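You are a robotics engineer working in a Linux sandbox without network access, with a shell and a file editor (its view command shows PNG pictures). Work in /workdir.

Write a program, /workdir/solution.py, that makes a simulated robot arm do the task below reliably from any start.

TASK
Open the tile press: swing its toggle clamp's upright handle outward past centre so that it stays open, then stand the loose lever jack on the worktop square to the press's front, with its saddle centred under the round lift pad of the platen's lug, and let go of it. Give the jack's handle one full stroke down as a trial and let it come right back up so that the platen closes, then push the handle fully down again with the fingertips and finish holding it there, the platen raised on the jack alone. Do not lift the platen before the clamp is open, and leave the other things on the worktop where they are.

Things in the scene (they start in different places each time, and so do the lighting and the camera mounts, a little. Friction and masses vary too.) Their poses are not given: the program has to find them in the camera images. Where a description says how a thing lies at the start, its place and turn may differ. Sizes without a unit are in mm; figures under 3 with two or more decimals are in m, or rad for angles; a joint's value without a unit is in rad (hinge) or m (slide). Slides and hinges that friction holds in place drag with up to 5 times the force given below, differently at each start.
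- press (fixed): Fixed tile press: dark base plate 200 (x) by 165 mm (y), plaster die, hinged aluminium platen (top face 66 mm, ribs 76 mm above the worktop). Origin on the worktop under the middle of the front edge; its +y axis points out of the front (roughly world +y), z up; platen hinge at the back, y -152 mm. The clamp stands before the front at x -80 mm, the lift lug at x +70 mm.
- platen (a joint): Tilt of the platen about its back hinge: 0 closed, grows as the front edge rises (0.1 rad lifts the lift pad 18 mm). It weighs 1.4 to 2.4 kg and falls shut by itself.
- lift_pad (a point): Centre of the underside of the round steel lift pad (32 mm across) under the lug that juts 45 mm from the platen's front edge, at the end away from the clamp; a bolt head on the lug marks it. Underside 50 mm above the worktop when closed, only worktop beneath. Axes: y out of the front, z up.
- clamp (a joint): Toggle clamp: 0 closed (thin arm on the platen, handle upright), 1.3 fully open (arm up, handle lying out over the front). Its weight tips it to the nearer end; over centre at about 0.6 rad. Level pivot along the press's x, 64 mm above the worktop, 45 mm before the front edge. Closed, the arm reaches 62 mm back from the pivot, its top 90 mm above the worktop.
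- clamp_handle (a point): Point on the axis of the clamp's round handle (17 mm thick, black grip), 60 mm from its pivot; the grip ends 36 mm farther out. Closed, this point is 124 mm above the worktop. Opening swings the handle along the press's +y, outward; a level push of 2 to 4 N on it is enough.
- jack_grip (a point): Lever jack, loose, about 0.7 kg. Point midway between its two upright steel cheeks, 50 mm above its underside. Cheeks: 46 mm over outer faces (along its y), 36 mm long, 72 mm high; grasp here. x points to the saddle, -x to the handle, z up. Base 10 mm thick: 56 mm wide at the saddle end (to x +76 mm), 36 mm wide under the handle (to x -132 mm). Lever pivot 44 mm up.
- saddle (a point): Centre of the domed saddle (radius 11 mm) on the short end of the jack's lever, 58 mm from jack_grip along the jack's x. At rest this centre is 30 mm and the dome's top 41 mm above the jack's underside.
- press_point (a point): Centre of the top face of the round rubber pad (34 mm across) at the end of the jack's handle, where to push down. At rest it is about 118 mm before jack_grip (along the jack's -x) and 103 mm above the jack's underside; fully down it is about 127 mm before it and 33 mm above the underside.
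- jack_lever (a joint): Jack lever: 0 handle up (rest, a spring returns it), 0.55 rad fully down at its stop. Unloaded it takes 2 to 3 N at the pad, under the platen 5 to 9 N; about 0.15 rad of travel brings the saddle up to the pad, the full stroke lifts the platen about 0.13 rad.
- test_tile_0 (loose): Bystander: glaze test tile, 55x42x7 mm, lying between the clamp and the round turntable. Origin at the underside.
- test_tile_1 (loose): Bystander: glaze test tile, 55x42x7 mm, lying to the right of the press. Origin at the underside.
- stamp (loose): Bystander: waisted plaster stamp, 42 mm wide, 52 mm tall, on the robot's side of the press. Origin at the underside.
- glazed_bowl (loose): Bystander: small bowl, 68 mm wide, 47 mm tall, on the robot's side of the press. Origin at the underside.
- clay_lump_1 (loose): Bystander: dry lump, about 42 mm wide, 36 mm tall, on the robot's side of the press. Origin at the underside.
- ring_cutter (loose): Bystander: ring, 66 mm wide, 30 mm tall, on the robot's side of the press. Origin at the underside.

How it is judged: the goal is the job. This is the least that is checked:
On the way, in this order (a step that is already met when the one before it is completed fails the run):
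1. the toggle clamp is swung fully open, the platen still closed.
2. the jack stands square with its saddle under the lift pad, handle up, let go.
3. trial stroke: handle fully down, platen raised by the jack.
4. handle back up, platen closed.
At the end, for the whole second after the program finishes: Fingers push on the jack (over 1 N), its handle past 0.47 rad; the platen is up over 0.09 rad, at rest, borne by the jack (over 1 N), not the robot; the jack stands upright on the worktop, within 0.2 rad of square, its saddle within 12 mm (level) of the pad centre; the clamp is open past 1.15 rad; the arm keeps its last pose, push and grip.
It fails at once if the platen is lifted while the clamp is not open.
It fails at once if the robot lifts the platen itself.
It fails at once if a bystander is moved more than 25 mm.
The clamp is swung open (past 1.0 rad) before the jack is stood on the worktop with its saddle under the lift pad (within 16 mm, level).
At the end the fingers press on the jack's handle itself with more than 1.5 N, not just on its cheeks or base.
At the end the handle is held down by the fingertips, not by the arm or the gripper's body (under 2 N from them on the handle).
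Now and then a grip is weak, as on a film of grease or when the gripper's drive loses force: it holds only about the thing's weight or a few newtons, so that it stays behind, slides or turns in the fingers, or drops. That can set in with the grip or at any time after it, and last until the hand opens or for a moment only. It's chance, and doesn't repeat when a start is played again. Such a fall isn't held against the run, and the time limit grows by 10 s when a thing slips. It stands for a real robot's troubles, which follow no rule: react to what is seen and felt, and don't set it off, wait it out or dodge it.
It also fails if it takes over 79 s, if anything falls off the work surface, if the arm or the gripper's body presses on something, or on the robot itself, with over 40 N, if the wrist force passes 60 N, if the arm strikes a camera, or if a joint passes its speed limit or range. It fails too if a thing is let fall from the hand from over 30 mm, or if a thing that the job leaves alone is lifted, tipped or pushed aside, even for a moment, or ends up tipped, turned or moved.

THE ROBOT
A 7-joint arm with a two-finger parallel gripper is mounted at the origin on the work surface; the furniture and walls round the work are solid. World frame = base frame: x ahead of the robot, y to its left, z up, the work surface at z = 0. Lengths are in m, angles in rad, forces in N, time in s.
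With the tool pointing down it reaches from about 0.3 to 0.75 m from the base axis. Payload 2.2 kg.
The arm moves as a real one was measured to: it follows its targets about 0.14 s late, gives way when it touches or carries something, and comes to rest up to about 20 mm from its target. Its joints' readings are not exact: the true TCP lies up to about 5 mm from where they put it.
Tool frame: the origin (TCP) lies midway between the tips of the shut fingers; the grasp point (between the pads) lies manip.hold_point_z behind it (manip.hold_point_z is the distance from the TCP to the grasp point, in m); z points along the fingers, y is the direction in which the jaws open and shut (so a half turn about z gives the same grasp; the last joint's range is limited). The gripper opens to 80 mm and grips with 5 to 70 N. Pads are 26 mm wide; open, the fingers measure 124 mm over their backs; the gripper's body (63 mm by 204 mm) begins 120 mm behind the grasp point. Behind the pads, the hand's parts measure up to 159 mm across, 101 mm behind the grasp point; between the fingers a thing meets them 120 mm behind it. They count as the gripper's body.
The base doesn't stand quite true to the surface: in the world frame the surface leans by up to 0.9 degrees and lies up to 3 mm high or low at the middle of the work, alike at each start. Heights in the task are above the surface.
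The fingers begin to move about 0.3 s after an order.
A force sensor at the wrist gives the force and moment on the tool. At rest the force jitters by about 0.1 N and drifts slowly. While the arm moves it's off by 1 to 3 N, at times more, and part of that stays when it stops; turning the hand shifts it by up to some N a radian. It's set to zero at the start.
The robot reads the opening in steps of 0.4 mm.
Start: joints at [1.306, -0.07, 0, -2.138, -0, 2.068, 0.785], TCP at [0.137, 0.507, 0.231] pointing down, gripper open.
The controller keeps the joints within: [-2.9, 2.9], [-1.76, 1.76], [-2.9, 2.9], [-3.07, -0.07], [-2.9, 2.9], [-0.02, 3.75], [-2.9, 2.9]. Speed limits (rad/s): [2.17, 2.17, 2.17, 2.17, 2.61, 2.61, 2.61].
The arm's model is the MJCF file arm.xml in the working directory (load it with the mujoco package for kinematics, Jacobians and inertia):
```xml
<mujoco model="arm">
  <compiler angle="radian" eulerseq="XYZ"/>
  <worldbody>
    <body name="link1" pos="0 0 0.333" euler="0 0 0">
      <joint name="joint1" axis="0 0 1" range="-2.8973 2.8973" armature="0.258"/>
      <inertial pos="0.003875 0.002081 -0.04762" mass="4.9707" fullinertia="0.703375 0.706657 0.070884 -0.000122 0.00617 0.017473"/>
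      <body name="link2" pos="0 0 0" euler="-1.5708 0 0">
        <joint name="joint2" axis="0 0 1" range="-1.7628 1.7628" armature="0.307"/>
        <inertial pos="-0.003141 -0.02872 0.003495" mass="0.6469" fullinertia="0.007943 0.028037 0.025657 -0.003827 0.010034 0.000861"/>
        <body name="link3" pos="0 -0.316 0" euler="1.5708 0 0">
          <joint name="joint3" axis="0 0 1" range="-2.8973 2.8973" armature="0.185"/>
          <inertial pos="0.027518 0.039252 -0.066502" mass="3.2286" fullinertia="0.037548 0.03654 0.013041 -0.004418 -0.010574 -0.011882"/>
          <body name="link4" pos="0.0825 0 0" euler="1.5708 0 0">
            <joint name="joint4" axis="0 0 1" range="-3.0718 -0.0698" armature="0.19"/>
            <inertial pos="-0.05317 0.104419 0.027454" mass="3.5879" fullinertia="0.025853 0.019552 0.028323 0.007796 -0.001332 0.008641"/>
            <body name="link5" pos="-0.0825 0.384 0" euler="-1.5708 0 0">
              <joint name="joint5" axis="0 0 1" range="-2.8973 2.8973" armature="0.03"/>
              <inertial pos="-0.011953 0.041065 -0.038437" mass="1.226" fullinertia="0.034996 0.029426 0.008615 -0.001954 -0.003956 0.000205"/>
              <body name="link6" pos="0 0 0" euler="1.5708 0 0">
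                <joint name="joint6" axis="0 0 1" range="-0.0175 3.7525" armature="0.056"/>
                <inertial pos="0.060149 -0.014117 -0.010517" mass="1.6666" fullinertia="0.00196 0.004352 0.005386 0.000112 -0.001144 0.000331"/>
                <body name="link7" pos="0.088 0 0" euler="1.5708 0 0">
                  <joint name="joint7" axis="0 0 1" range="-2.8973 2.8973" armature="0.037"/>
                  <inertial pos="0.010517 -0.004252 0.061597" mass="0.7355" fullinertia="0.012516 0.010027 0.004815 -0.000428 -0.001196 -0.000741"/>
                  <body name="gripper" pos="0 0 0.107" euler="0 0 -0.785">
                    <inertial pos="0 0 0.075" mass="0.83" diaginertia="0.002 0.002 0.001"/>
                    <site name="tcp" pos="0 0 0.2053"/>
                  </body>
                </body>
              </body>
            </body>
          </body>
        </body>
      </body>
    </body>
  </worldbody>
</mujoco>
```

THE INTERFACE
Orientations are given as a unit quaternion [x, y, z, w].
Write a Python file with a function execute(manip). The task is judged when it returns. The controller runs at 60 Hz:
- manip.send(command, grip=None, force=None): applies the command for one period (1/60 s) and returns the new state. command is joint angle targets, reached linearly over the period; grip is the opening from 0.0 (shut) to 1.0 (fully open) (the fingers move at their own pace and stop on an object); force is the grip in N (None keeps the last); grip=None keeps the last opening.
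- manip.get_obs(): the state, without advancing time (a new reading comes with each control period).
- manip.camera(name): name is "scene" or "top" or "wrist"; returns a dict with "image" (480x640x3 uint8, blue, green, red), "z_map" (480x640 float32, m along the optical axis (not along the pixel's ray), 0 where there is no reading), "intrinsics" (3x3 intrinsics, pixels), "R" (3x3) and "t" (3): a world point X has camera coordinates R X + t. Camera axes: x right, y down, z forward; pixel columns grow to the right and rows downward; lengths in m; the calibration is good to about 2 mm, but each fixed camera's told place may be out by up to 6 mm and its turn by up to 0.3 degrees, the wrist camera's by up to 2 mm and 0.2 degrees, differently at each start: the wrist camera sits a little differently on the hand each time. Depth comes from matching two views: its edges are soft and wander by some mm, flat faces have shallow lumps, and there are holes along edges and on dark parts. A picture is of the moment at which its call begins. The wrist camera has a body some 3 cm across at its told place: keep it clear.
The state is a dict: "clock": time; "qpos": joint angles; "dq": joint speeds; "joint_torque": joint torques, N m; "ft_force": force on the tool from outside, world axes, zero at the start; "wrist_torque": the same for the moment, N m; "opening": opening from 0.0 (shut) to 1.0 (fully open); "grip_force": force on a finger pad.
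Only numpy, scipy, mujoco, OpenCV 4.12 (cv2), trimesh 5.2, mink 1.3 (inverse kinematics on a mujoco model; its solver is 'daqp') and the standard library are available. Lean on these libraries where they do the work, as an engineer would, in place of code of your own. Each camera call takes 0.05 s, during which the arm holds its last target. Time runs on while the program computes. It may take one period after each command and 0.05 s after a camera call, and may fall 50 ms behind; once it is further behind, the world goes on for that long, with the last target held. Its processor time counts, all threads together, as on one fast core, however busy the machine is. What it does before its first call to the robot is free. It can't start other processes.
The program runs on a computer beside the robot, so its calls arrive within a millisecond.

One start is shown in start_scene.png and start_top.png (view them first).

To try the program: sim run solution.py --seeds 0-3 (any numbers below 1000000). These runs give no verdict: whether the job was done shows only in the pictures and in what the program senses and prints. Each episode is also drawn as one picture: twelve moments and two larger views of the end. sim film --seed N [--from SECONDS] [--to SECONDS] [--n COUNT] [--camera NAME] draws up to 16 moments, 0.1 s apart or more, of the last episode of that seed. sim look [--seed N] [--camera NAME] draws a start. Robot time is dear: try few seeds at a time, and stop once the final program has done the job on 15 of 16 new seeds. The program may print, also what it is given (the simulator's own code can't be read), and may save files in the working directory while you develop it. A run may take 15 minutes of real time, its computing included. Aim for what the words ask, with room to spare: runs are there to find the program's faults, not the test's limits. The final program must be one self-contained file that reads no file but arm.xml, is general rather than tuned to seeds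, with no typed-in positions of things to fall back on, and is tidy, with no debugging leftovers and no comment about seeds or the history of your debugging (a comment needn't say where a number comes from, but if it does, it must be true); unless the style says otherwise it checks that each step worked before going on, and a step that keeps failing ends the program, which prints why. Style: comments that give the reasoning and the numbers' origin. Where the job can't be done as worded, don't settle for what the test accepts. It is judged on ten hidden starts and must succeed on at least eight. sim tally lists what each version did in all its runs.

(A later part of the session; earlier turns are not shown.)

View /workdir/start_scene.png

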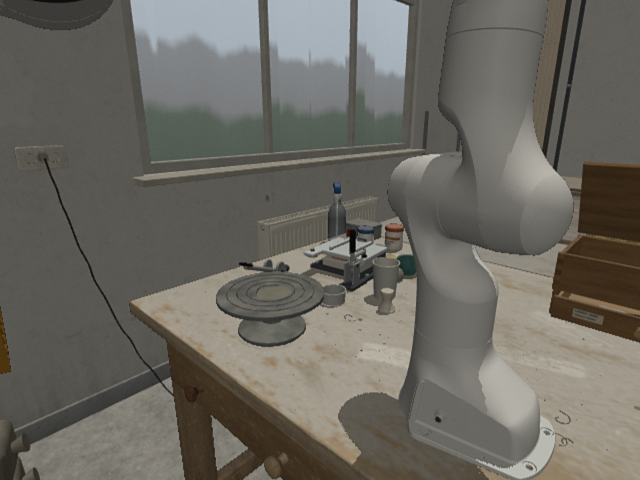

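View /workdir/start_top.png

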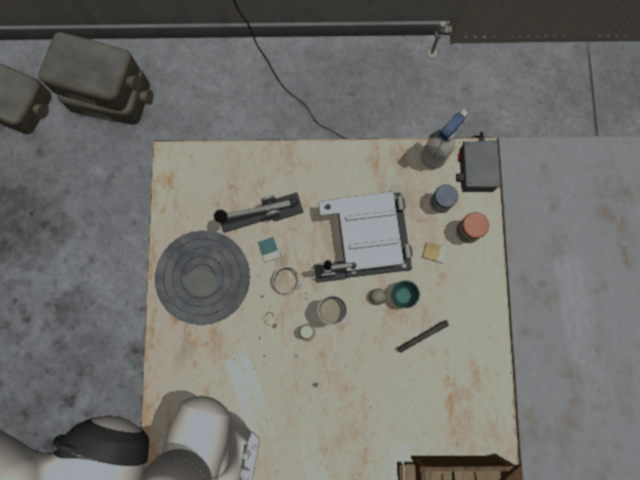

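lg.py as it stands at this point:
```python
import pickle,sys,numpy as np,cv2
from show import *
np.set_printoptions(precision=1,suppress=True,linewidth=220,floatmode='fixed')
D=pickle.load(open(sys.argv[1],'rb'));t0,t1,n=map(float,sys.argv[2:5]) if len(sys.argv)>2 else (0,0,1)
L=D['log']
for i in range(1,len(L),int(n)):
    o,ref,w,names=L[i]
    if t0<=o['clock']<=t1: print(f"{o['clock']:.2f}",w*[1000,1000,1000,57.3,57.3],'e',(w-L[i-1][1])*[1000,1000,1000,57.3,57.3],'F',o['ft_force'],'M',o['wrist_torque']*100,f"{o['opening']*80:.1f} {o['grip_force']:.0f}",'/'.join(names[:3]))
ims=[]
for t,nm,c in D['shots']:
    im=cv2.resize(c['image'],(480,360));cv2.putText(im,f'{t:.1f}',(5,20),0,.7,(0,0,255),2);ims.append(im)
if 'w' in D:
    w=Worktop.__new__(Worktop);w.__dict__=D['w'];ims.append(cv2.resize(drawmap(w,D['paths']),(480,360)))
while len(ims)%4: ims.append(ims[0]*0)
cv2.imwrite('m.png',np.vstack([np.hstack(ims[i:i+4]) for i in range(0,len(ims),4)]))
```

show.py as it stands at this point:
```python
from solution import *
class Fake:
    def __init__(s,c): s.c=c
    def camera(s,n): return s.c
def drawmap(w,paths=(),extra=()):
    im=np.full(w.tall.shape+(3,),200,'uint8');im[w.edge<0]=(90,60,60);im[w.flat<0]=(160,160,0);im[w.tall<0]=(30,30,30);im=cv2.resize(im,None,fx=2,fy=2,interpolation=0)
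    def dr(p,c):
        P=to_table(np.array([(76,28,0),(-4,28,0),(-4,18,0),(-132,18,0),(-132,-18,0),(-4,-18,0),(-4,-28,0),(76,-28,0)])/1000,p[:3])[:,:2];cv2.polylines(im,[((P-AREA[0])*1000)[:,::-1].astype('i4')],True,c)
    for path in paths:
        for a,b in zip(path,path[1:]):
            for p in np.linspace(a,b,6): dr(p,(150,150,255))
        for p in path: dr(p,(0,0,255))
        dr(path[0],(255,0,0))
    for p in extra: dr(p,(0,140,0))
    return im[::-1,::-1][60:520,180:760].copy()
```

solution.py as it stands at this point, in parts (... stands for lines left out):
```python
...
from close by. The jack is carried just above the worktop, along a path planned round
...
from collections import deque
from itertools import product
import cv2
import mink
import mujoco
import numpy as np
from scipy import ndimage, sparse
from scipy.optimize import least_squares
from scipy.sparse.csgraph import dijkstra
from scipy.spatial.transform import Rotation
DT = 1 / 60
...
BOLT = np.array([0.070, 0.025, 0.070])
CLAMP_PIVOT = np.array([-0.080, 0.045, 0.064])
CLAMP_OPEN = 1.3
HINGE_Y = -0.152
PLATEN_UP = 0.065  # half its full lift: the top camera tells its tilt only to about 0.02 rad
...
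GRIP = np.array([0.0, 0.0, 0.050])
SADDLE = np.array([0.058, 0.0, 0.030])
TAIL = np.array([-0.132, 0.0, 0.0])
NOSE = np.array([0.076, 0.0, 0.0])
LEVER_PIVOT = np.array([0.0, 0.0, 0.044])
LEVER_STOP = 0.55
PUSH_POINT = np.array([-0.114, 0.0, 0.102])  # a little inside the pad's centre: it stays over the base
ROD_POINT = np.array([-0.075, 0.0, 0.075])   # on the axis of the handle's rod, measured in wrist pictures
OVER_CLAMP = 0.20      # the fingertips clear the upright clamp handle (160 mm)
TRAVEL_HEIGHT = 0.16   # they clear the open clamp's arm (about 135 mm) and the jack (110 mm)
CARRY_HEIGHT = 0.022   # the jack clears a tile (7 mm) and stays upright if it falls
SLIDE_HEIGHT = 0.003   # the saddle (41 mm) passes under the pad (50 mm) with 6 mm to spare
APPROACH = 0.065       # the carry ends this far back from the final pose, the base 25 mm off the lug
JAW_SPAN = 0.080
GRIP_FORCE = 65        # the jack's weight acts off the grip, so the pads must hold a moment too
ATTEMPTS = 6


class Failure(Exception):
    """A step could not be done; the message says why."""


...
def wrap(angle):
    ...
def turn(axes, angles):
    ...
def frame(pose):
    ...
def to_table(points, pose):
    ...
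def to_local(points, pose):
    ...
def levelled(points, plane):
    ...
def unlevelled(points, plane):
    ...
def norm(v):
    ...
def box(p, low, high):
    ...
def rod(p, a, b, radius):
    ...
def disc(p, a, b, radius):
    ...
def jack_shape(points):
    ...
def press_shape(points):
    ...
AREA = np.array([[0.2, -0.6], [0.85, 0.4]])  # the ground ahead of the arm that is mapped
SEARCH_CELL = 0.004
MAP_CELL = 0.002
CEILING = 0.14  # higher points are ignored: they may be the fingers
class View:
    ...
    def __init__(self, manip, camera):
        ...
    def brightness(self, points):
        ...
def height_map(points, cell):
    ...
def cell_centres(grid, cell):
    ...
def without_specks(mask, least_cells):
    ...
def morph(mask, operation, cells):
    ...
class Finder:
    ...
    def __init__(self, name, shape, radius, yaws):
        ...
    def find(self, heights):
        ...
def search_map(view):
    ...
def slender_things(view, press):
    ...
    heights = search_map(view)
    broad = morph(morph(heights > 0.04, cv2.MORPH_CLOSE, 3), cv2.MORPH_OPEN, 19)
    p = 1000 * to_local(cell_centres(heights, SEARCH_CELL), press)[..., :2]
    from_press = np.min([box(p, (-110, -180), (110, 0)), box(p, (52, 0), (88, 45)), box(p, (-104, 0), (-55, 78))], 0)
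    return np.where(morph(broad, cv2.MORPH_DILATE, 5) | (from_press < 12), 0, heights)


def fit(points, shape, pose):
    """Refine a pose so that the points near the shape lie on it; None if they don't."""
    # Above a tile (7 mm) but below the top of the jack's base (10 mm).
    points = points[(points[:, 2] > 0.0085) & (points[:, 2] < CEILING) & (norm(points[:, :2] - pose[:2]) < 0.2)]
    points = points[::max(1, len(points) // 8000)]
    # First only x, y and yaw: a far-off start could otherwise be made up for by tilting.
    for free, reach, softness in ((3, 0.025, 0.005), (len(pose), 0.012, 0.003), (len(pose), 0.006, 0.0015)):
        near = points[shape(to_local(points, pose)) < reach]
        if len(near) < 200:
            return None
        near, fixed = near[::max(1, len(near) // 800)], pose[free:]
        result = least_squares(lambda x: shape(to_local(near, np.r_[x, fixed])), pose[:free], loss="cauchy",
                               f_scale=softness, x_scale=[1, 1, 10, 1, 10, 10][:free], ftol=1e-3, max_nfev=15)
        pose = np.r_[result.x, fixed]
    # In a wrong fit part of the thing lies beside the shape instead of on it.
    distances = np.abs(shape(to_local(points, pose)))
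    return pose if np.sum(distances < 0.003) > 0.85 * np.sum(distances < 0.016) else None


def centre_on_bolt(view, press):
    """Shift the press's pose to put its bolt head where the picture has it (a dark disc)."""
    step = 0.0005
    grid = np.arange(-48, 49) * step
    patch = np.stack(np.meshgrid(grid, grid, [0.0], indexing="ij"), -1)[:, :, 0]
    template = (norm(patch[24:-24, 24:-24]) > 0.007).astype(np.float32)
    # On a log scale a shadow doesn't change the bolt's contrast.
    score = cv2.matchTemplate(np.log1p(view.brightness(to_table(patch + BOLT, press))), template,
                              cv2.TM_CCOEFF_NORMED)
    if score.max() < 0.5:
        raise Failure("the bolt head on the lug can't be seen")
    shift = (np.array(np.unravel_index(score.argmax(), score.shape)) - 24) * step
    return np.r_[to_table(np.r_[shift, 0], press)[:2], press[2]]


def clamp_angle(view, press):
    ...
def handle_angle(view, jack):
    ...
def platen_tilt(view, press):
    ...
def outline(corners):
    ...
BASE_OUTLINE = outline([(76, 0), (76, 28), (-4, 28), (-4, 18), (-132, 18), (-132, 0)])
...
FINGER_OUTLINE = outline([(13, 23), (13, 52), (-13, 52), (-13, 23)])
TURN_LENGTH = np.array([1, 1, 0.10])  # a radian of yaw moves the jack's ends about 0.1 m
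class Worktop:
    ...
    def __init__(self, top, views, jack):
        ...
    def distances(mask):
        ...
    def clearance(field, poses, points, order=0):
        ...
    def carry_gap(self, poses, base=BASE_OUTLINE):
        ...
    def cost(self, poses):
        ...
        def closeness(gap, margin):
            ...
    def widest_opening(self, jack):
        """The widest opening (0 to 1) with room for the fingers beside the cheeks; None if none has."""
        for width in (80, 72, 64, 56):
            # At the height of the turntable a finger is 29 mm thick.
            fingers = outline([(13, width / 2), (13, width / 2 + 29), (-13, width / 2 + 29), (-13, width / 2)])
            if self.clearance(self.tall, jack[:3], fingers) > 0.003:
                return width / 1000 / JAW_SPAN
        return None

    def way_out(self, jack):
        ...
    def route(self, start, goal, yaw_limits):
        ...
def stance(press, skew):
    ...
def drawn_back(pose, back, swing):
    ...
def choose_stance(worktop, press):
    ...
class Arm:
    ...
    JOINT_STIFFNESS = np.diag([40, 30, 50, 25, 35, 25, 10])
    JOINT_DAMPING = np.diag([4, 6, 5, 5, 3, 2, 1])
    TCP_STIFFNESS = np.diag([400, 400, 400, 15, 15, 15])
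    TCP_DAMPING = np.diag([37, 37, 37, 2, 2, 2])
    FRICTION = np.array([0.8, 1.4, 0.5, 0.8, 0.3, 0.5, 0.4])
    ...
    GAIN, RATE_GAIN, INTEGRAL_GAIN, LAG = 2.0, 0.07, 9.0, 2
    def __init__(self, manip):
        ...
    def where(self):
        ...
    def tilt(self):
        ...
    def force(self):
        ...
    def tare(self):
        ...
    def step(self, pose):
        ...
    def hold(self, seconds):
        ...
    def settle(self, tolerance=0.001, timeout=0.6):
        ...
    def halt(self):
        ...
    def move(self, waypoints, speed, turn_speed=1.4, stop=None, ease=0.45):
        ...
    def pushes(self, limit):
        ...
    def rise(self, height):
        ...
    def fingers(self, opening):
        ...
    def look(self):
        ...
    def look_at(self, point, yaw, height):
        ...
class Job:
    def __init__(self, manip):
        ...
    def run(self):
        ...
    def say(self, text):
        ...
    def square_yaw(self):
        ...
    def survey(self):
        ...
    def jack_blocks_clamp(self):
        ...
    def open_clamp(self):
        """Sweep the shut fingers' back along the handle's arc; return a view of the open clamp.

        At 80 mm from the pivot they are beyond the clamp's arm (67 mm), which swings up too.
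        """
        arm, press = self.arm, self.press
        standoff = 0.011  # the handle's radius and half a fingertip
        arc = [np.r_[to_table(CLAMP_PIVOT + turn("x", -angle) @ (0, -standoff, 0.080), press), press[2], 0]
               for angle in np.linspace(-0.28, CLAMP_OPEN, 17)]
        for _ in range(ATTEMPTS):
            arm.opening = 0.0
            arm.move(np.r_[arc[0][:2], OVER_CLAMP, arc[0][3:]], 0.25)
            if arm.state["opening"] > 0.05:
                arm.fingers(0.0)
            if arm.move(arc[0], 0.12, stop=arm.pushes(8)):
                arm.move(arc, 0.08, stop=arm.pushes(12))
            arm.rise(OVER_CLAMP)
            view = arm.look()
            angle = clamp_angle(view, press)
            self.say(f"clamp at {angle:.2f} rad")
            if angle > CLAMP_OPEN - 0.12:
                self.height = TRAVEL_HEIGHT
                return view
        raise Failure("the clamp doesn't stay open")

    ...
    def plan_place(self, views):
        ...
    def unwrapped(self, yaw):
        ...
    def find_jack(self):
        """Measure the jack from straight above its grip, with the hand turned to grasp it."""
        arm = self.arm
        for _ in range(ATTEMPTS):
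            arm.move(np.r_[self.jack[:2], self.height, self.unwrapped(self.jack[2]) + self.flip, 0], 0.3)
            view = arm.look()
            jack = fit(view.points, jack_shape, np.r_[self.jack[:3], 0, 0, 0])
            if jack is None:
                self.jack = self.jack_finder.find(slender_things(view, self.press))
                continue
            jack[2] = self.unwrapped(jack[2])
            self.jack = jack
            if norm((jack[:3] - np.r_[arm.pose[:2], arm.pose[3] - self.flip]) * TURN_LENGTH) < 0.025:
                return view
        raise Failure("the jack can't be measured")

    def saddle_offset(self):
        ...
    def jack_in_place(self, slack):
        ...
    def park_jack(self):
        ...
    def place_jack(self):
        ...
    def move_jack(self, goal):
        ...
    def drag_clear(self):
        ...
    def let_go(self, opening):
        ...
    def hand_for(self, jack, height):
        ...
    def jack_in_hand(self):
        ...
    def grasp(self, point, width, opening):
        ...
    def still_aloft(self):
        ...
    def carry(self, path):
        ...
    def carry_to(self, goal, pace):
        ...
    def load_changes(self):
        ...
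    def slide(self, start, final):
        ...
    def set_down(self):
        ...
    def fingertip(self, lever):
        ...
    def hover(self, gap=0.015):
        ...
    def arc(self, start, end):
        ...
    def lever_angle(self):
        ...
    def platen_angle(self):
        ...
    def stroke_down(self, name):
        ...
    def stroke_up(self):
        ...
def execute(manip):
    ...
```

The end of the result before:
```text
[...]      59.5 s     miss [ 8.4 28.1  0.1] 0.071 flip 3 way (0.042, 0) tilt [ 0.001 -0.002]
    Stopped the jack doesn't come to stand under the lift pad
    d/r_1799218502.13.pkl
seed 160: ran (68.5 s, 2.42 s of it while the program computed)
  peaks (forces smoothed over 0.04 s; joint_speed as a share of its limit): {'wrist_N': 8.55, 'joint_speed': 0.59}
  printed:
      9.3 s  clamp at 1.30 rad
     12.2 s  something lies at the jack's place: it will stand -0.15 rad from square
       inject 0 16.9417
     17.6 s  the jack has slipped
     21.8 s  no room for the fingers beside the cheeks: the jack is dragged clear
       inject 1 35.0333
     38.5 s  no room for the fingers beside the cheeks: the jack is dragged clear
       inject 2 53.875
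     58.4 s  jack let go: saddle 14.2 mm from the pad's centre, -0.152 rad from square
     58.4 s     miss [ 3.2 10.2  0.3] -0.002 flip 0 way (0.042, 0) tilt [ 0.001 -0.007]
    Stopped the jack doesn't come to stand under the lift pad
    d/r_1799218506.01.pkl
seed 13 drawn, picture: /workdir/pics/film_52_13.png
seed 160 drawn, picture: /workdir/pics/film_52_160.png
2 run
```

```bash
cd /workdir; python lg.py d/r_1799218502.13.pkl 36 52 12 | cut -c1-170
```

View /workdir/m.png

```text
36.04 [617.8 -51.8  52.7  82.2  -0.1] e [ 0.2  1.3 -0.1 -0.5 -0.1] F [ 0.2 -1.1 -7.4] M [-32.0   4.2   4.5] 43.6 65 move/carry_to/carry
36.24 [616.1 -57.8  53.1  85.9  -0.0] e [-0.2  0.1  0.2  0.0 -0.0] F [-0.0  0.5 -6.9] M [-7.4  0.1  1.7] 43.6 65 move/carry_to/carry
36.61 [616.2 -57.8  52.8  85.9  -0.0] e [-0.2  0.4 -0.1  0.0 -0.0] F [ 0.4  0.6 -7.4] M [-6.4 -6.1  1.1] 43.6 65 move/move_jack/place_jack
36.81 [615.6 -64.0  52.8  85.8   0.0] e [-0.2  1.1 -0.1 -0.1  0.0] F [ 0.6  1.1 -7.1] M [ 0.0 -5.1  0.1] 43.6 65 move/move_jack/place_jack
37.01 [615.6 -78.1  54.7  85.8   0.0] e [ 0.1 -1.7  0.6 -0.0  0.1] F [-0.8 -1.4 -1.5] M [-5.1 29.3  6.3] 47.6 0 move/set_down/move_jack
37.21 [617.6 -75.3  56.5  85.9  -0.0] e [0.6 1.5 0.4 0.1 0.0] F [ 1.6  0.9 -5.3] M [ 23.4 -36.4  -5.9] 42.9 65 hold/fingers/let_go
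37.41 [617.2 -75.0  56.3  85.9  -0.0] e [0.2 1.8 0.2 0.1 0.0] F [-1.1 -0.0  2.4] M [ 0.6 35.6  2.5] 41.5 53 hold/fingers/let_go
37.61 [617.1 -75.7  56.3  85.9   0.0] e [0.1 1.1 0.2 0.0 0.1] F [ 0.2  0.1 -0.1] M [-1.5 -5.1  1.7] 56.9 0 hold/fingers/let_go
37.81 [616.9 -76.6  56.3  85.8   0.0] e [-0.0  0.2  0.2 -0.0  0.1] F [ 0.1  0.1 -0.1] M [-1.5 -3.5  0.0] 76.6 0 hold/fingers/let_go
38.01 [616.8 -76.6  56.3  85.8   0.0] e [-0.2  0.2  0.2 -0.0  0.1] F [ 0.1  0.1 -0.2] M [-3.2 -3.4  0.3] 79.8 0 hold/fingers/let_go
38.21 [616.4 -76.8  56.3  85.8   0.0] e [-0.5  0.0 -0.7 -0.1  0.1] F [-0.1  0.0 -1.0] M [-1.5 -2.8  0.1] 80.1 0 move/rise/let_go
38.41 [617.5 -77.1  72.9  85.8  -0.0] e [ 0.5 -0.2 -4.1 -0.1  0.0] F [ 0.5 -0.7 -1.5] M [-4.5 -4.5  1.1] 80.1 0 move/rise/let_go
38.61 [616.8 -76.6 113.8  85.8  -0.1] e [-0.2  0.2 -2.3 -0.1 -0.0] F [-0.0  0.1  0.7] M [-1.0 -2.2  0.9] 80.1 0 move/rise/let_go
38.81 [617.0 -76.4 148.9  85.8  -0.1] e [-0.0  0.5 -2.1 -0.1 -0.1] F [ 0.5 -0.4  1.0] M [-2.3 -4.2  1.6] 80.1 0 move/rise/let_go
39.01 [617.2 -76.2 159.9  85.8  -0.2] e [ 0.2  0.6 -0.1 -0.1 -0.1] F [ 0.3  0.1 -0.6] M [-2.1 -0.8 -0.1] 80.1 0 move/rise/let_go
39.21 [617.2 -76.3 159.9  85.8  -0.2] e [ 0.2  0.6 -0.1 -0.1 -0.1] F [ 0.1 -0.1  0.2] M [-2.1 -6.7 -0.2] 80.1 0 move/find_jack/place_jack
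39.41 [617.1 -76.8 159.9  86.0  -0.2] e [-0.0  0.4 -0.1 -0.0 -0.2] F [ 0.2 -0.2 -0.3] M [-1.7 -2.9  0.1] 80.1 0 move/find_jack/place_jack
39.73 [617.1 -76.8 160.0  86.0  -0.1] e [-0.1  0.5 -0.0 -0.0 -0.1] F [ 0.2  0.6 -0.2] M [ 9.4 -6.5  0.6] 80.1 0 move/grasp/move_jack
39.93 [616.3 -76.9 158.9  86.0  -0.1] e [-1.0 -0.6  2.0 -0.0 -0.1] F [ 0.3 -0.3  0.6] M [-4.7 -1.1  0.4] 80.1 0 move/grasp/move_jack
40.13 [616.7 -75.1 140.6  86.2  -0.0] e [-0.8 -0.1  2.3  0.2 -0.0] F [-0.1  0.1  0.2] M [-0.6 -4.1  0.8] 80.1 0 move/grasp/move_jack
40.33 [617.4 -75.8 116.1  86.2  -0.0] e [-0.1 -0.8  1.8  0.1 -0.0] F [0.6 0.6 0.4] M [-4.4 -5.2  0.9] 80.1 0 move/grasp/move_jack
40.53 [617.1 -75.5  92.8  86.2   0.0] e [-0.4 -0.4  2.5  0.2  0.0] F [-0.2  0.1  0.1] M [-1.7 -4.1 -0.0] 80.1 0 move/grasp/move_jack
40.73 [617.4 -75.6  68.2  86.2   0.1] e [-0.1 -0.6  1.9  0.2  0.1] F [ 0.4 -0.1  0.2] M [-4.8 -3.0  0.5] 80.1 0 move/grasp/move_jack
40.93 [617.4 -75.6  44.8  86.2   0.1] e [-0.1 -0.6  1.7  0.1  0.1] F [ 1.2  0.2 -0.2] M [-3.2 -4.7  0.7] 80.1 0 move/grasp/move_jack
41.13 [617.5 -75.7  31.6  86.1   0.1] e [-0.0 -0.7 -0.1  0.1  0.1] F [ 0.2  0.1 -0.5] M [-2.5 -3.1  0.8] 80.1 0 move/grasp/move_jack
41.33 [617.5 -75.7  31.3  86.1   0.1] e [-0.0 -0.7  0.1  0.0  0.1] F [ 0.0 -0.2  0.1] M [-2.1 -3.8  0.7] 80.1 0 hold/fingers/grasp
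41.53 [617.5 -75.6  31.3  86.1   0.1] e [ 0.0 -0.6  0.1  0.0  0.1] F [ 0.3 -0.1 -0.3] M [-3.1 -2.2  1.2] 80.1 0 hold/fingers/grasp
41.73 [617.5 -75.4  31.3  86.1   0.1] e [ 0.0 -0.4  0.1  0.0  0.1] F [ 0.2 -0.1 -0.0] M [-2.4 -6.2  0.8] 67.6 0 hold/fingers/grasp
41.93 [617.5 -75.2  31.3  86.0   0.1] e [ 0.1 -0.2  0.1 -0.0  0.1] F [ 0.2  0.0 -0.1] M [-3.2 -2.9  0.6] 47.9 0 hold/fingers/grasp
42.13 [617.5 -75.2  31.2  86.0   0.0] e [ 0.0 -0.1  0.0 -0.1  0.0] F [ 0.2 -0.3  0.2] M [-10.8   1.1   4.6] 43.3 65 move/slide/move_jack
42.33 [617.5 -75.1  31.3  86.0   0.0] e [ 0.1 -0.2 -0.6 -0.1  0.0] F [ 0.0 -0.5 -1.2] M [-20.4   6.2   3.2] 45.1 16 move/slide/move_jack
42.53 [617.6 -75.0  32.1  86.0   0.0] e [ 0.2 -0.1 -1.8 -0.1  0.0] F [-0.6 -0.1 -1.7] M [-6.5 25.6  1.9] 45.1 16 move/slide/move_jack
42.73 [617.6 -74.9  32.8  86.0   0.0] e [ 0.2 -0.0 -1.3 -0.1  0.0] F [-0.7 -0.1 -1.2] M [-6.5 26.2  2.6] 45.1 16 settle/slide/move_jack
42.93 [617.6 -74.9  33.0  86.0   0.0] e [ 0.2 -0.0 -1.1 -0.1  0.0] F [-0.7 -0.1 -1.7] M [-5.7 24.8 -0.6] 45.1 16 settle/slide/move_jack
43.13 [617.6 -74.8  33.8  86.0  -0.0] e [ 0.3  0.4 -0.3 -0.1 -0.0] F [-0.7 -0.5 -1.5] M [-13.9  25.0   1.3] 45.1 16 move/slide/move_jack
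43.33 [617.4 -77.5  34.3  86.1  -0.1] e [ 0.7  3.3  0.2  0.0 -0.1] F [ 0.1  0.4 -0.3] M [ 4.4 -2.7  0.7] 48.3 0 move/slide/move_jack
43.53 [615.8 -90.1  34.9  85.9  -0.1] e [ 0.3  0.5  0.8 -0.1 -0.1] F [ 0.4 -0.5  0.1] M [-8.3 -1.5 -0.2] 49.7 0 move/slide/move_jack
43.73 [614.4 -98.2  35.1  85.9  -0.1] e [ 0.0  2.3  1.0 -0.0 -0.1] F [ 0.3  0.4 -0.2] M [ 1.3 -4.9  0.9] 49.7 0 move/slide/move_jack
43.93 [ 612.9 -108.8   35.8   85.9   -0.1] e [-0.3  1.7  1.7 -0.0 -0.1] F [0.1 0.1 0.1] M [-2.4 -2.4  1.1] 49.7 0 move/slide/move_jack
44.13 [ 611.6 -118.6   34.9   85.8   -0.2] e [-0.5  1.2  0.8 -0.1 -0.2] F [ 0.5 -0.4  0.1] M [-8.5 -5.0  0.5] 49.7 0 move/slide/move_jack
44.33 [ 611.4 -122.2   34.4   85.8   -0.2] e [-0.3  1.0  0.3 -0.1 -0.2] F [ 0.0 -0.2 -0.1] M [-4.3 -5.2  1.4] 49.7 0 move/slide/move_jack
44.53 [ 611.3 -122.4   34.4   85.8   -0.1] e [-0.3  0.8  0.3 -0.0 -0.1] F [ 0.2 -0.0 -0.0] M [-3.8 -5.2  1.1] 49.7 0 settle/slide/move_jack
44.73 [ 611.3 -122.8   34.4   85.9   -0.1] e [-0.4  0.4  0.3  0.0 -0.1] F [ 0.1 -0.0  0.0] M [-3.2 -5.1  1.8] 49.7 0 settle/slide/move_jack
44.93 [ 611.2 -122.9   34.4   85.9   -0.0] e [-0.4  0.3  0.3  0.0 -0.0] F [ 0.1 -0.0 -0.2] M [-3.3 -2.7  0.6] 49.7 0 settle/slide/move_jack
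45.13 [ 611.2 -123.0   34.3   85.9   -0.0] e [-0.5  0.2  0.4  0.1 -0.0] F [ 0.4 -0.0  0.3] M [-2.5 -4.7  0.2] 49.7 0 move/set_down/move_jack
45.33 [ 611.4 -123.4   34.0   85.9    0.1] e [ 0.3 -0.4 -0.3  0.0  0.1] F [ 0.2 -0.2 -0.1] M [-3.4 -3.9  0.3] 49.7 0 hold/fingers/let_go
45.53 [ 611.4 -123.4   34.0   85.9    0.1] e [ 0.3 -0.4 -0.3  0.0  0.1] F [ 0.4 -0.1 -0.1] M [-2.2 -3.4  0.5] 55.8 0 hold/fingers/let_go
45.73 [ 611.4 -123.4   34.0   85.9    0.1] e [ 0.3 -0.4 -0.3  0.0  0.1] F [ 0.3 -0.0 -0.1] M [-2.6 -3.5 -0.3] 75.1 0 hold/fingers/let_go
45.93 [ 611.4 -123.4   34.0   85.9    0.1] e [ 0.3 -0.4 -0.3  0.0  0.1] F [ 0.3 -0.0 -0.1] M [-1.8 -3.8  1.7] 79.8 0 hold/fingers/let_go
46.13 [ 611.6 -123.5   34.2   85.9    0.1] e [ 0.5 -0.5 -1.0  0.0  0.1] F [ 0.3 -0.2 -1.0] M [-0.9 -2.1  1.0] 80.1 0 move/rise/let_go
46.33 [ 612.6 -123.2   51.1   85.9    0.0] e [ 1.4 -0.2 -4.0  0.0  0.0] F [-0.3 -0.4 -1.2] M [-2.3 -6.3  1.8] 80.1 0 move/rise/let_go
46.53 [ 611.5 -122.9   92.0   85.8   -0.0] e [ 0.3  0.1 -2.3 -0.0 -0.0] F [0.3 0.1 0.1] M [-3.3 -2.6  0.7] 80.1 0 move/rise/let_go
46.73 [ 611.2 -122.9  130.0   85.8   -0.1] e [ 0.1  0.1 -3.9 -0.0 -0.1] F [ 0.0  0.5 -0.3] M [-2.7 -4.1  0.9] 80.1 0 move/rise/let_go
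46.93 [ 611.3 -122.9  158.3   85.9   -0.0] e [ 0.1  0.1  0.2  0.0 -0.0] F [-0.1 -0.1  1.2] M [-0.8 -4.3 -0.8] 80.1 0 move/rise/let_go
47.13 [ 611.0 -122.9  160.1   85.9   -0.0] e [-0.2  0.2  0.1  0.0 -0.0] F [ 0.3 -0.4  0.2] M [-3.3 -6.5 -1.3] 80.1 0 move/find_jack/place_jack
47.33 [ 611.0 -122.9  160.1   85.9   -0.0] e [-0.2  0.1  0.1  0.0 -0.0] F [ 0.2  0.1 -0.2] M [-3.1 -2.5  0.3] 80.1 0 move/find_jack/place_jack
47.53 [ 610.9 -123.0  160.1   85.9   -0.0] e [-0.2  0.0  0.1 -0.0 -0.0] F [ 0.3 -0.1 -0.1] M [-4.1 -5.1 -0.2] 80.1 0 move/find_jack/place_jack
47.91 [ 611.0 -123.1  159.8   85.9    0.0] e [-0.3 -0.6 -0.2 -0.0  0.0] F [ 0.4 -0.6  0.3] M [-8.1 -9.9 -0.1] 80.1 0 move/grasp/move_jack
48.11 [ 612.7 -114.3  159.2   86.1    0.1] e [-1.3 -1.9  0.7 -0.2  0.1] F [ 0.3 -0.2  0.4] M [ 1.9 -1.3  0.2] 80.1 0 move/grasp/move_jack
48.31 [ 615.7 -105.7  145.4   86.5    0.1] e [-0.3 -0.8  2.7 -0.0  0.1] F [ 0.5 -0.5  0.7] M [-8.4 -2.7  0.8] 80.1 0 move/grasp/move_jack
48.51 [ 615.8 -106.1  120.4   86.5    0.2] e [-0.2 -1.3  1.5 -0.1  0.2] F [ 0.1 -0.3  0.3] M [-3.2 -4.2  0.2] 80.1 0 move/grasp/move_jack
48.71 [ 615.7 -105.5   97.5   86.5    0.2] e [-0.3 -0.8  2.6 -0.0  0.2] F [0.6 0.0 0.2] M [-2.3 -4.0  1.6] 80.1 0 move/grasp/move_jack
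48.91 [ 615.8 -105.6   72.7   86.5    0.2] e [-0.2 -0.9  1.9 -0.0  0.2] F [0.1 0.3 0.1] M [-4.1 -3.1  1.8] 80.1 0 move/grasp/move_jack
49.11 [ 616.0 -105.0   49.1   86.5    0.1] e [-0.0 -0.3  2.0 -0.1  0.1] F [0.1 0.1 0.6] M [-2.3 -4.0  0.2] 80.1 0 move/grasp/move_jack
49.31 [ 616.0 -105.0   32.4   86.5    0.1] e [ 0.0 -0.3  0.0 -0.1  0.1] F [ 0.2 -0.1 -0.5] M [-3.6 -5.1 -1.5] 80.1 0 move/grasp/move_jack
49.51 [ 616.1 -104.9   31.3   86.5    0.0] e [ 0.1 -0.2  0.0 -0.1  0.0] F [ 0.1  0.1 -0.1] M [-1.4 -1.8  0.4] 80.1 0 hold/fingers/grasp
49.71 [ 616.1 -104.7   31.3   86.5    0.0] e [ 0.1  0.0  0.0 -0.0  0.0] F [0.1 0.1 0.0] M [-2.5 -4.4 -0.1] 80.1 0 hold/fingers/grasp
49.91 [ 616.1 -104.7   31.3   86.5   -0.0] e [ 0.1  0.1  0.0 -0.0 -0.0] F [-0.0 -0.0  0.1] M [-2.9 -3.6  0.2] 70.8 0 hold/fingers/grasp
50.11 [ 616.1 -104.6   31.3   86.5   -0.0] e [ 0.1  0.1  0.0  0.0 -0.0] F [ 0.2 -0.0  0.1] M [-3.8 -4.8  1.1] 51.2 0 hold/fingers/grasp
50.31 [ 616.5 -104.7   31.4   86.6   -0.0] e [ 0.5  0.0  0.2  0.1 -0.0] F [-3.5  1.1  1.0] M [ 27.0 109.6  -2.1] 31.5 2 hold/fingers/grasp
50.51 [ 615.9 -104.5   31.1   86.6   -0.1] e [-0.1  0.3 -0.1  0.0 -0.1] F [ 0.5 -0.1  0.2] M [ -4.6 -13.6   4.4] 11.4 16 hold/fingers/grasp
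50.71 [ 616.0 -104.5   31.1   86.6   -0.1] e [-0.0  0.3 -0.1  0.0 -0.1] F [ 0.5 -0.3  0.1] M [-12.4 -17.5   4.0] 6.8 65 hold/fingers/grasp
50.91 [ 616.0 -104.5   31.1   86.6   -0.1] e [-0.0  0.3 -0.1  0.0 -0.1] F [ 0.6 -0.4 -0.0] M [-13.0 -17.0   3.4] 6.8 65 hold/fingers/let_go
51.11 [ 616.0 -104.5   31.1   86.6   -0.1] e [ 0.0  0.3 -0.1  0.0 -0.1] F [ 0.2 -0.3  0.3] M [-9.3 -4.5  4.3] 11.8 10 hold/fingers/let_go
51.31 [ 616.0 -104.5   31.1   86.6   -0.1] e [-0.0  0.3 -0.1  0.0 -0.1] F [ 0.2 -0.0  0.1] M [-1.8 -4.3  0.2] 30.4 0 hold/fingers/let_go
51.51 [ 616.0 -104.5   31.1   86.6   -0.1] e [-0.0  0.2 -0.1  0.0 -0.1] F [0.1 0.1 0.0] M [-2.6 -4.1  2.0] 50.4 0 hold/fingers/let_go
51.71 [ 616.0 -104.6   31.1   86.6   -0.0] e [-0.0  0.2 -0.1  0.0 -0.0] F [0.1 0.2 0.1] M [-2.6 -3.2  1.1] 70.1 0 hold/fingers/let_go
51.91 [ 616.0 -104.6   31.1   86.5   -0.0] e [-0.0  0.1 -0.1  0.0 -0.0] F [ 0.2  0.0 -0.0] M [-2.5 -5.2  0.1] 79.8 0 hold/fingers/let_go
```

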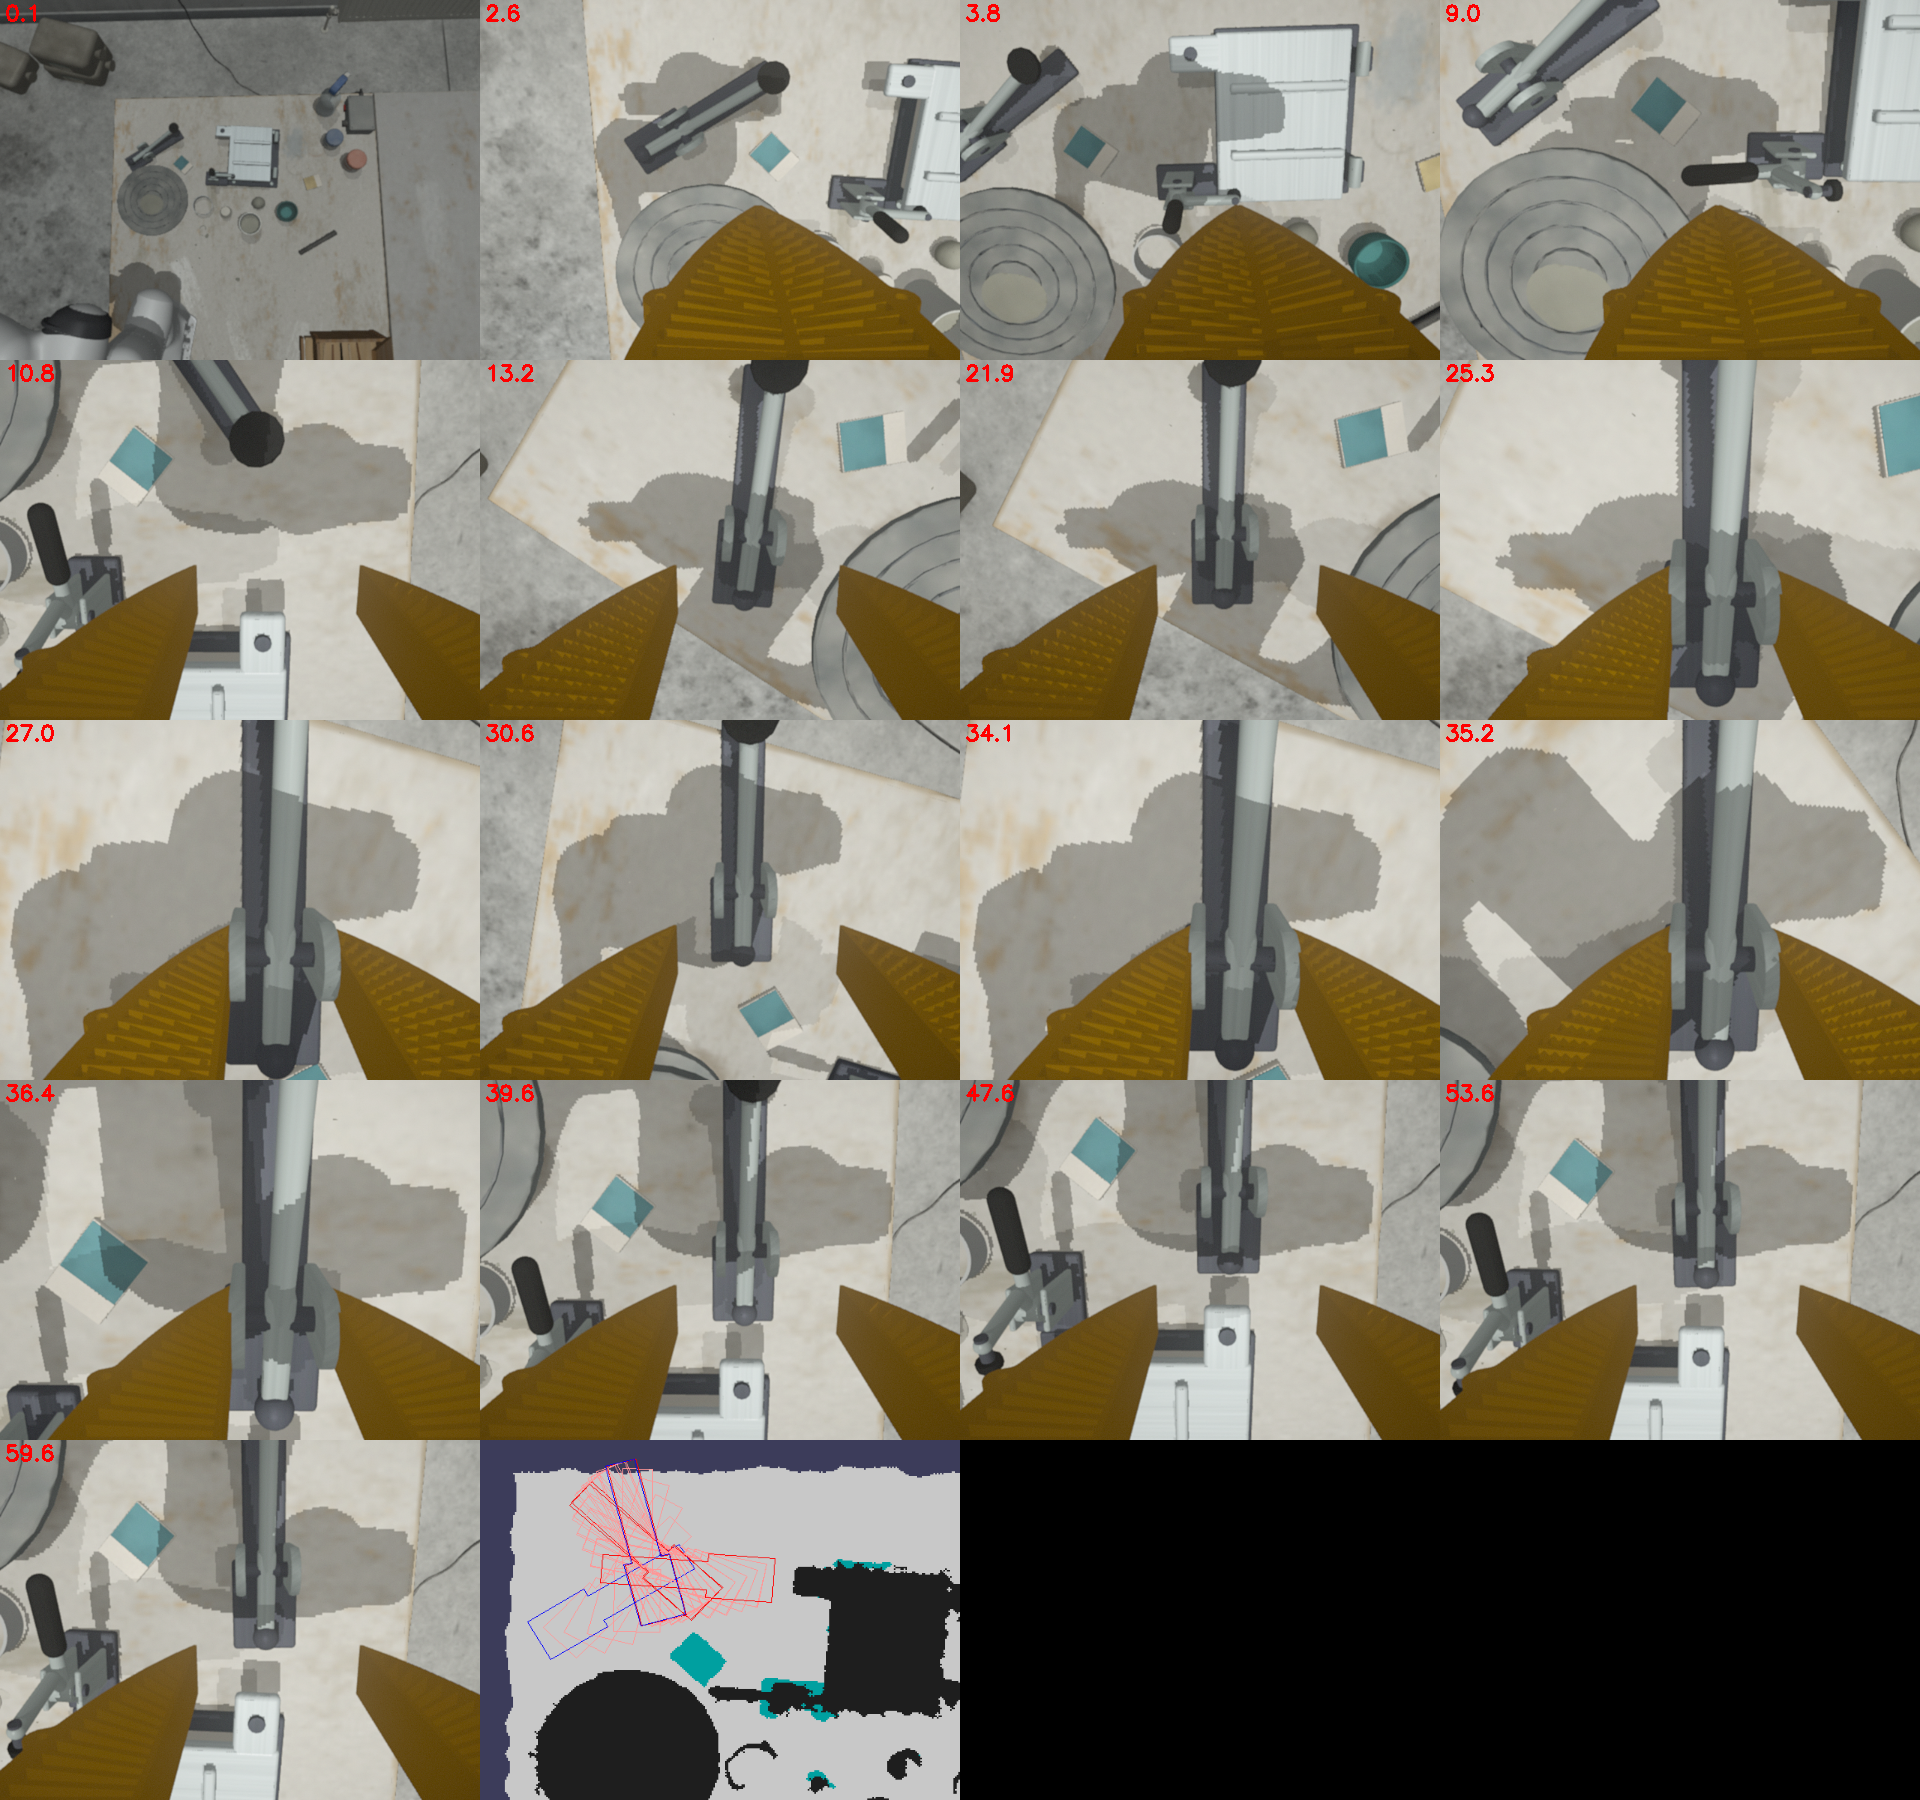

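```bash
cd /workdir; python - <<'E'
exec(open('ed.py').read())
between("def fit(points","\n\ndef centre_on_bolt",'''def fit(points, shape, pose):
    """Refine a pose so that the points near the shape lie on it; None if they don't."""
    # Above a tile (7 mm) but below the top of the jack's base (10 mm).
    points = points[(points[:, 2] > 0.0085) & (points[:, 2] < CEILING) & (norm(points[:, :2] - pose[:2]) < 0.2)]
    points = points[::max(1, len(points) // 6000)]

    def refine(pose, free, reach, softness):
        near = points[shape(to_local(points, pose)) < reach]
        if len(near) < 100:
            return pose
        near, fixed = near[::max(1, len(near) // 800)], pose[free:]
        result = least_squares(lambda x: shape(to_local(near, np.r_[x, fixed])), pose[:free], loss="cauchy",
                               f_scale=softness, x_scale=[1, 1, 10, 1, 10, 10][:free], ftol=1e-3, max_nfev=15)
        return np.r_[result.x, fixed]

    # First only x, y and yaw: a far-off start could otherwise be made up for by tilting.
    pose = refine(pose, 3, 0.025, 0.005)
    # A long shape can settle at a wrong place along its length, so that is searched.
    shifts = np.arange(-0.08, 0.081, 0.005)[:, None] * (1, 0, 0)
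    hits = np.exp(-(shape(to_local(points[::4], pose) - shifts[:, None]) / 0.002) ** 2).sum(1)
    pose[:2] = to_table(shifts[hits.argmax()], pose[:3])[:2]
    pose = refine(refine(pose, len(pose), 0.012, 0.003), len(pose), 0.006, 0.0015)
    # In a wrong fit part of the thing lies beside the shape instead of on it.
    distances = np.abs(shape(to_local(points, pose)))
    return pose if np.sum(distances < 0.003) > max(200, 0.85 * np.sum(distances < 0.016)) else None
''')
between("        for width in (80, 72, 64, 56):","        return None\n\n    def way_out",'''        def gap(field, inner, thickness):
            outer = inner + thickness
            return self.clearance(field, jack[:3], outline([(13, inner), (13, outer), (-13, outer), (-13, inner)]))
        for width in (80, 72, 64, 56):
            # A finger is about 12 mm thick near its tip and 29 mm at the height of the turntable.
            if min(gap(self.tall, width / 2, 12), gap(self.high, width / 2, 29)) > 0.003:
                return width / 1000 / JAW_SPAN
''')
rep("ATTEMPTS = 6","ATTEMPTS = 5\nJACK_ATTEMPTS = 8      # several grips in a row may be weak")
rep('''        for _ in range(ATTEMPTS):
            self.move_jack(entry)''','''        for _ in range(JACK_ATTEMPTS):
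            self.move_jack(entry)''')
rep('''        for _ in range(ATTEMPTS):
            self.move_jack(stance''','''        for _ in range(JACK_ATTEMPTS):
            self.move_jack(stance''')
save()
E
cat > t10.py <<'E'
from show import *
import pickle,sys,glob,time
np.set_printoptions(precision=4,suppress=True,linewidth=200)
rng=np.random.default_rng(0);tot=dict(ok=0,none=0,wrong=0);Q=[];TT=[]
jf=Finder("jack", jack_shape, 0.16, np.radians(np.arange(0, 360, 6)));pf = Finder("press", press_shape, 0.21, np.radians(np.arange(-30, 31, 3)))
for f in sorted(glob.glob('d/r_*'))[2:]:
    D=pickle.load(open(f,'rb'));T=np.array([l[0]['clock'] for l in D['log']]);press=pf.find(search_map(View(Fake(D['shots'][0][2]),'top')))
    for t,nm,c in [s for s in D['shots'] if s[1]=='wrist']:
        o,ref,hand,names=D['log'][np.searchsorted(T,t)-1]
        if 'find_jack' not in names: continue
        v=View(Fake(c),'wrist');j0=jf.find(slender_things(v,press));t0=time.time();j=fit(v.points,jack_shape,np.r_[j0,0,0,0]);TT.append(time.time()-t0)
        if j is None: print(f,t,'NONE',j0,hand);continue
        d=abs(jack_shape(to_local(v.points[v.points[:,2]>.0085],j)));Q.append((d<.003).sum()/(d<.016).sum())
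        if norm(j0[:2]-j[:2])>.012 or norm(j[:2]-hand[:2])>.03: print(f,t,j0,j,hand)
        for k in range(3):
            s=np.r_[to_table((rng.uniform(-.06,.06),rng.uniform(-.02,.02),0),j[:3])[:2],j[2]+rng.uniform(-.2,.2),0,0,0];r=fit(v.points,jack_shape,s)
            key='none' if r is None else 'ok' if norm((r-j)[:3]*TURN_LENGTH)<.003 else 'wrong';tot[key]+=1
            if key=='wrong': print('wrong',f,t,r-j)
print(tot,np.sort(Q)[:6],np.mean(TT))
E
python t10.py
```

```text
d/r_1799217421.24.pkl 14.4667 NONE [ 0.454  -0.11    4.0841] [0.5784 0.0138 0.1602 1.8853 0.0007]
d/r_1799217424.05.pkl 14.075 NONE [ 0.682  -0.106   5.3407] [ 0.5656  0.0339  0.1598  1.0471 -0.0001]
d/r_1799218322.72.pkl 12.5 NONE [ 0.458  -0.222   4.3982] [0.5292 0.0087 0.1588 1.1519 0.0041]
d/r_1799218322.72.pkl 21.6 NONE [ 0.678  -0.134   5.3407] [ 0.5607 -0.0035  0.159   1.1328  0.0048]
d/r_1799218322.72.pkl 32.925 NONE [ 0.47   -0.222   4.5029] [ 0.6501 -0.1163  0.1596  1.7203 -0.0009]
d/r_1799218331.22.pkl 29.0083 NONE [ 0.542  -0.09    2.3038] [ 0.6322 -0.1808  0.1606 -1.6745 -0.0001]
d/r_1799218502.13.pkl 47.6333 NONE [ 0.71   -0.254   5.0265] [ 0.6109 -0.123   0.1601  1.499  -0.0001]
d/r_1799218502.13.pkl 53.6417 [ 0.778  -0.174   5.7596] [ 0.6123 -0.1169  6.4197 -0.      0.0026 -0.    ] [ 0.6156 -0.105   0.1601  1.51    0.0002]
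d/r_1799218502.13.pkl 59.5667 NONE [ 0.41   -0.19    4.2935] [ 0.6167 -0.0994  0.16    1.542  -0.0006]
d/r_1799218506.01.pkl 12.2917 NONE [0.594  0.11   1.9897] [ 0.6224 -0.0345  0.1605 -0.837  -0.0021]
d/r_1799218506.01.pkl 58.4083 NONE [0.414  0.018  1.9897] [ 0.5505 -0.1971  0.1601 -1.6668  0.0002]
d/r_1799218506.01.pkl 66.2833 NONE [ 0.39  -0.122  2.618] [ 0.5511 -0.1972  0.1601 -1.6654  0.0002]
{'ok': 69, 'none': 3, 'wrong': 0} [0.6814 0.9741 0.9768 0.9832 0.9833 0.9841] 0.1672177859715053
```

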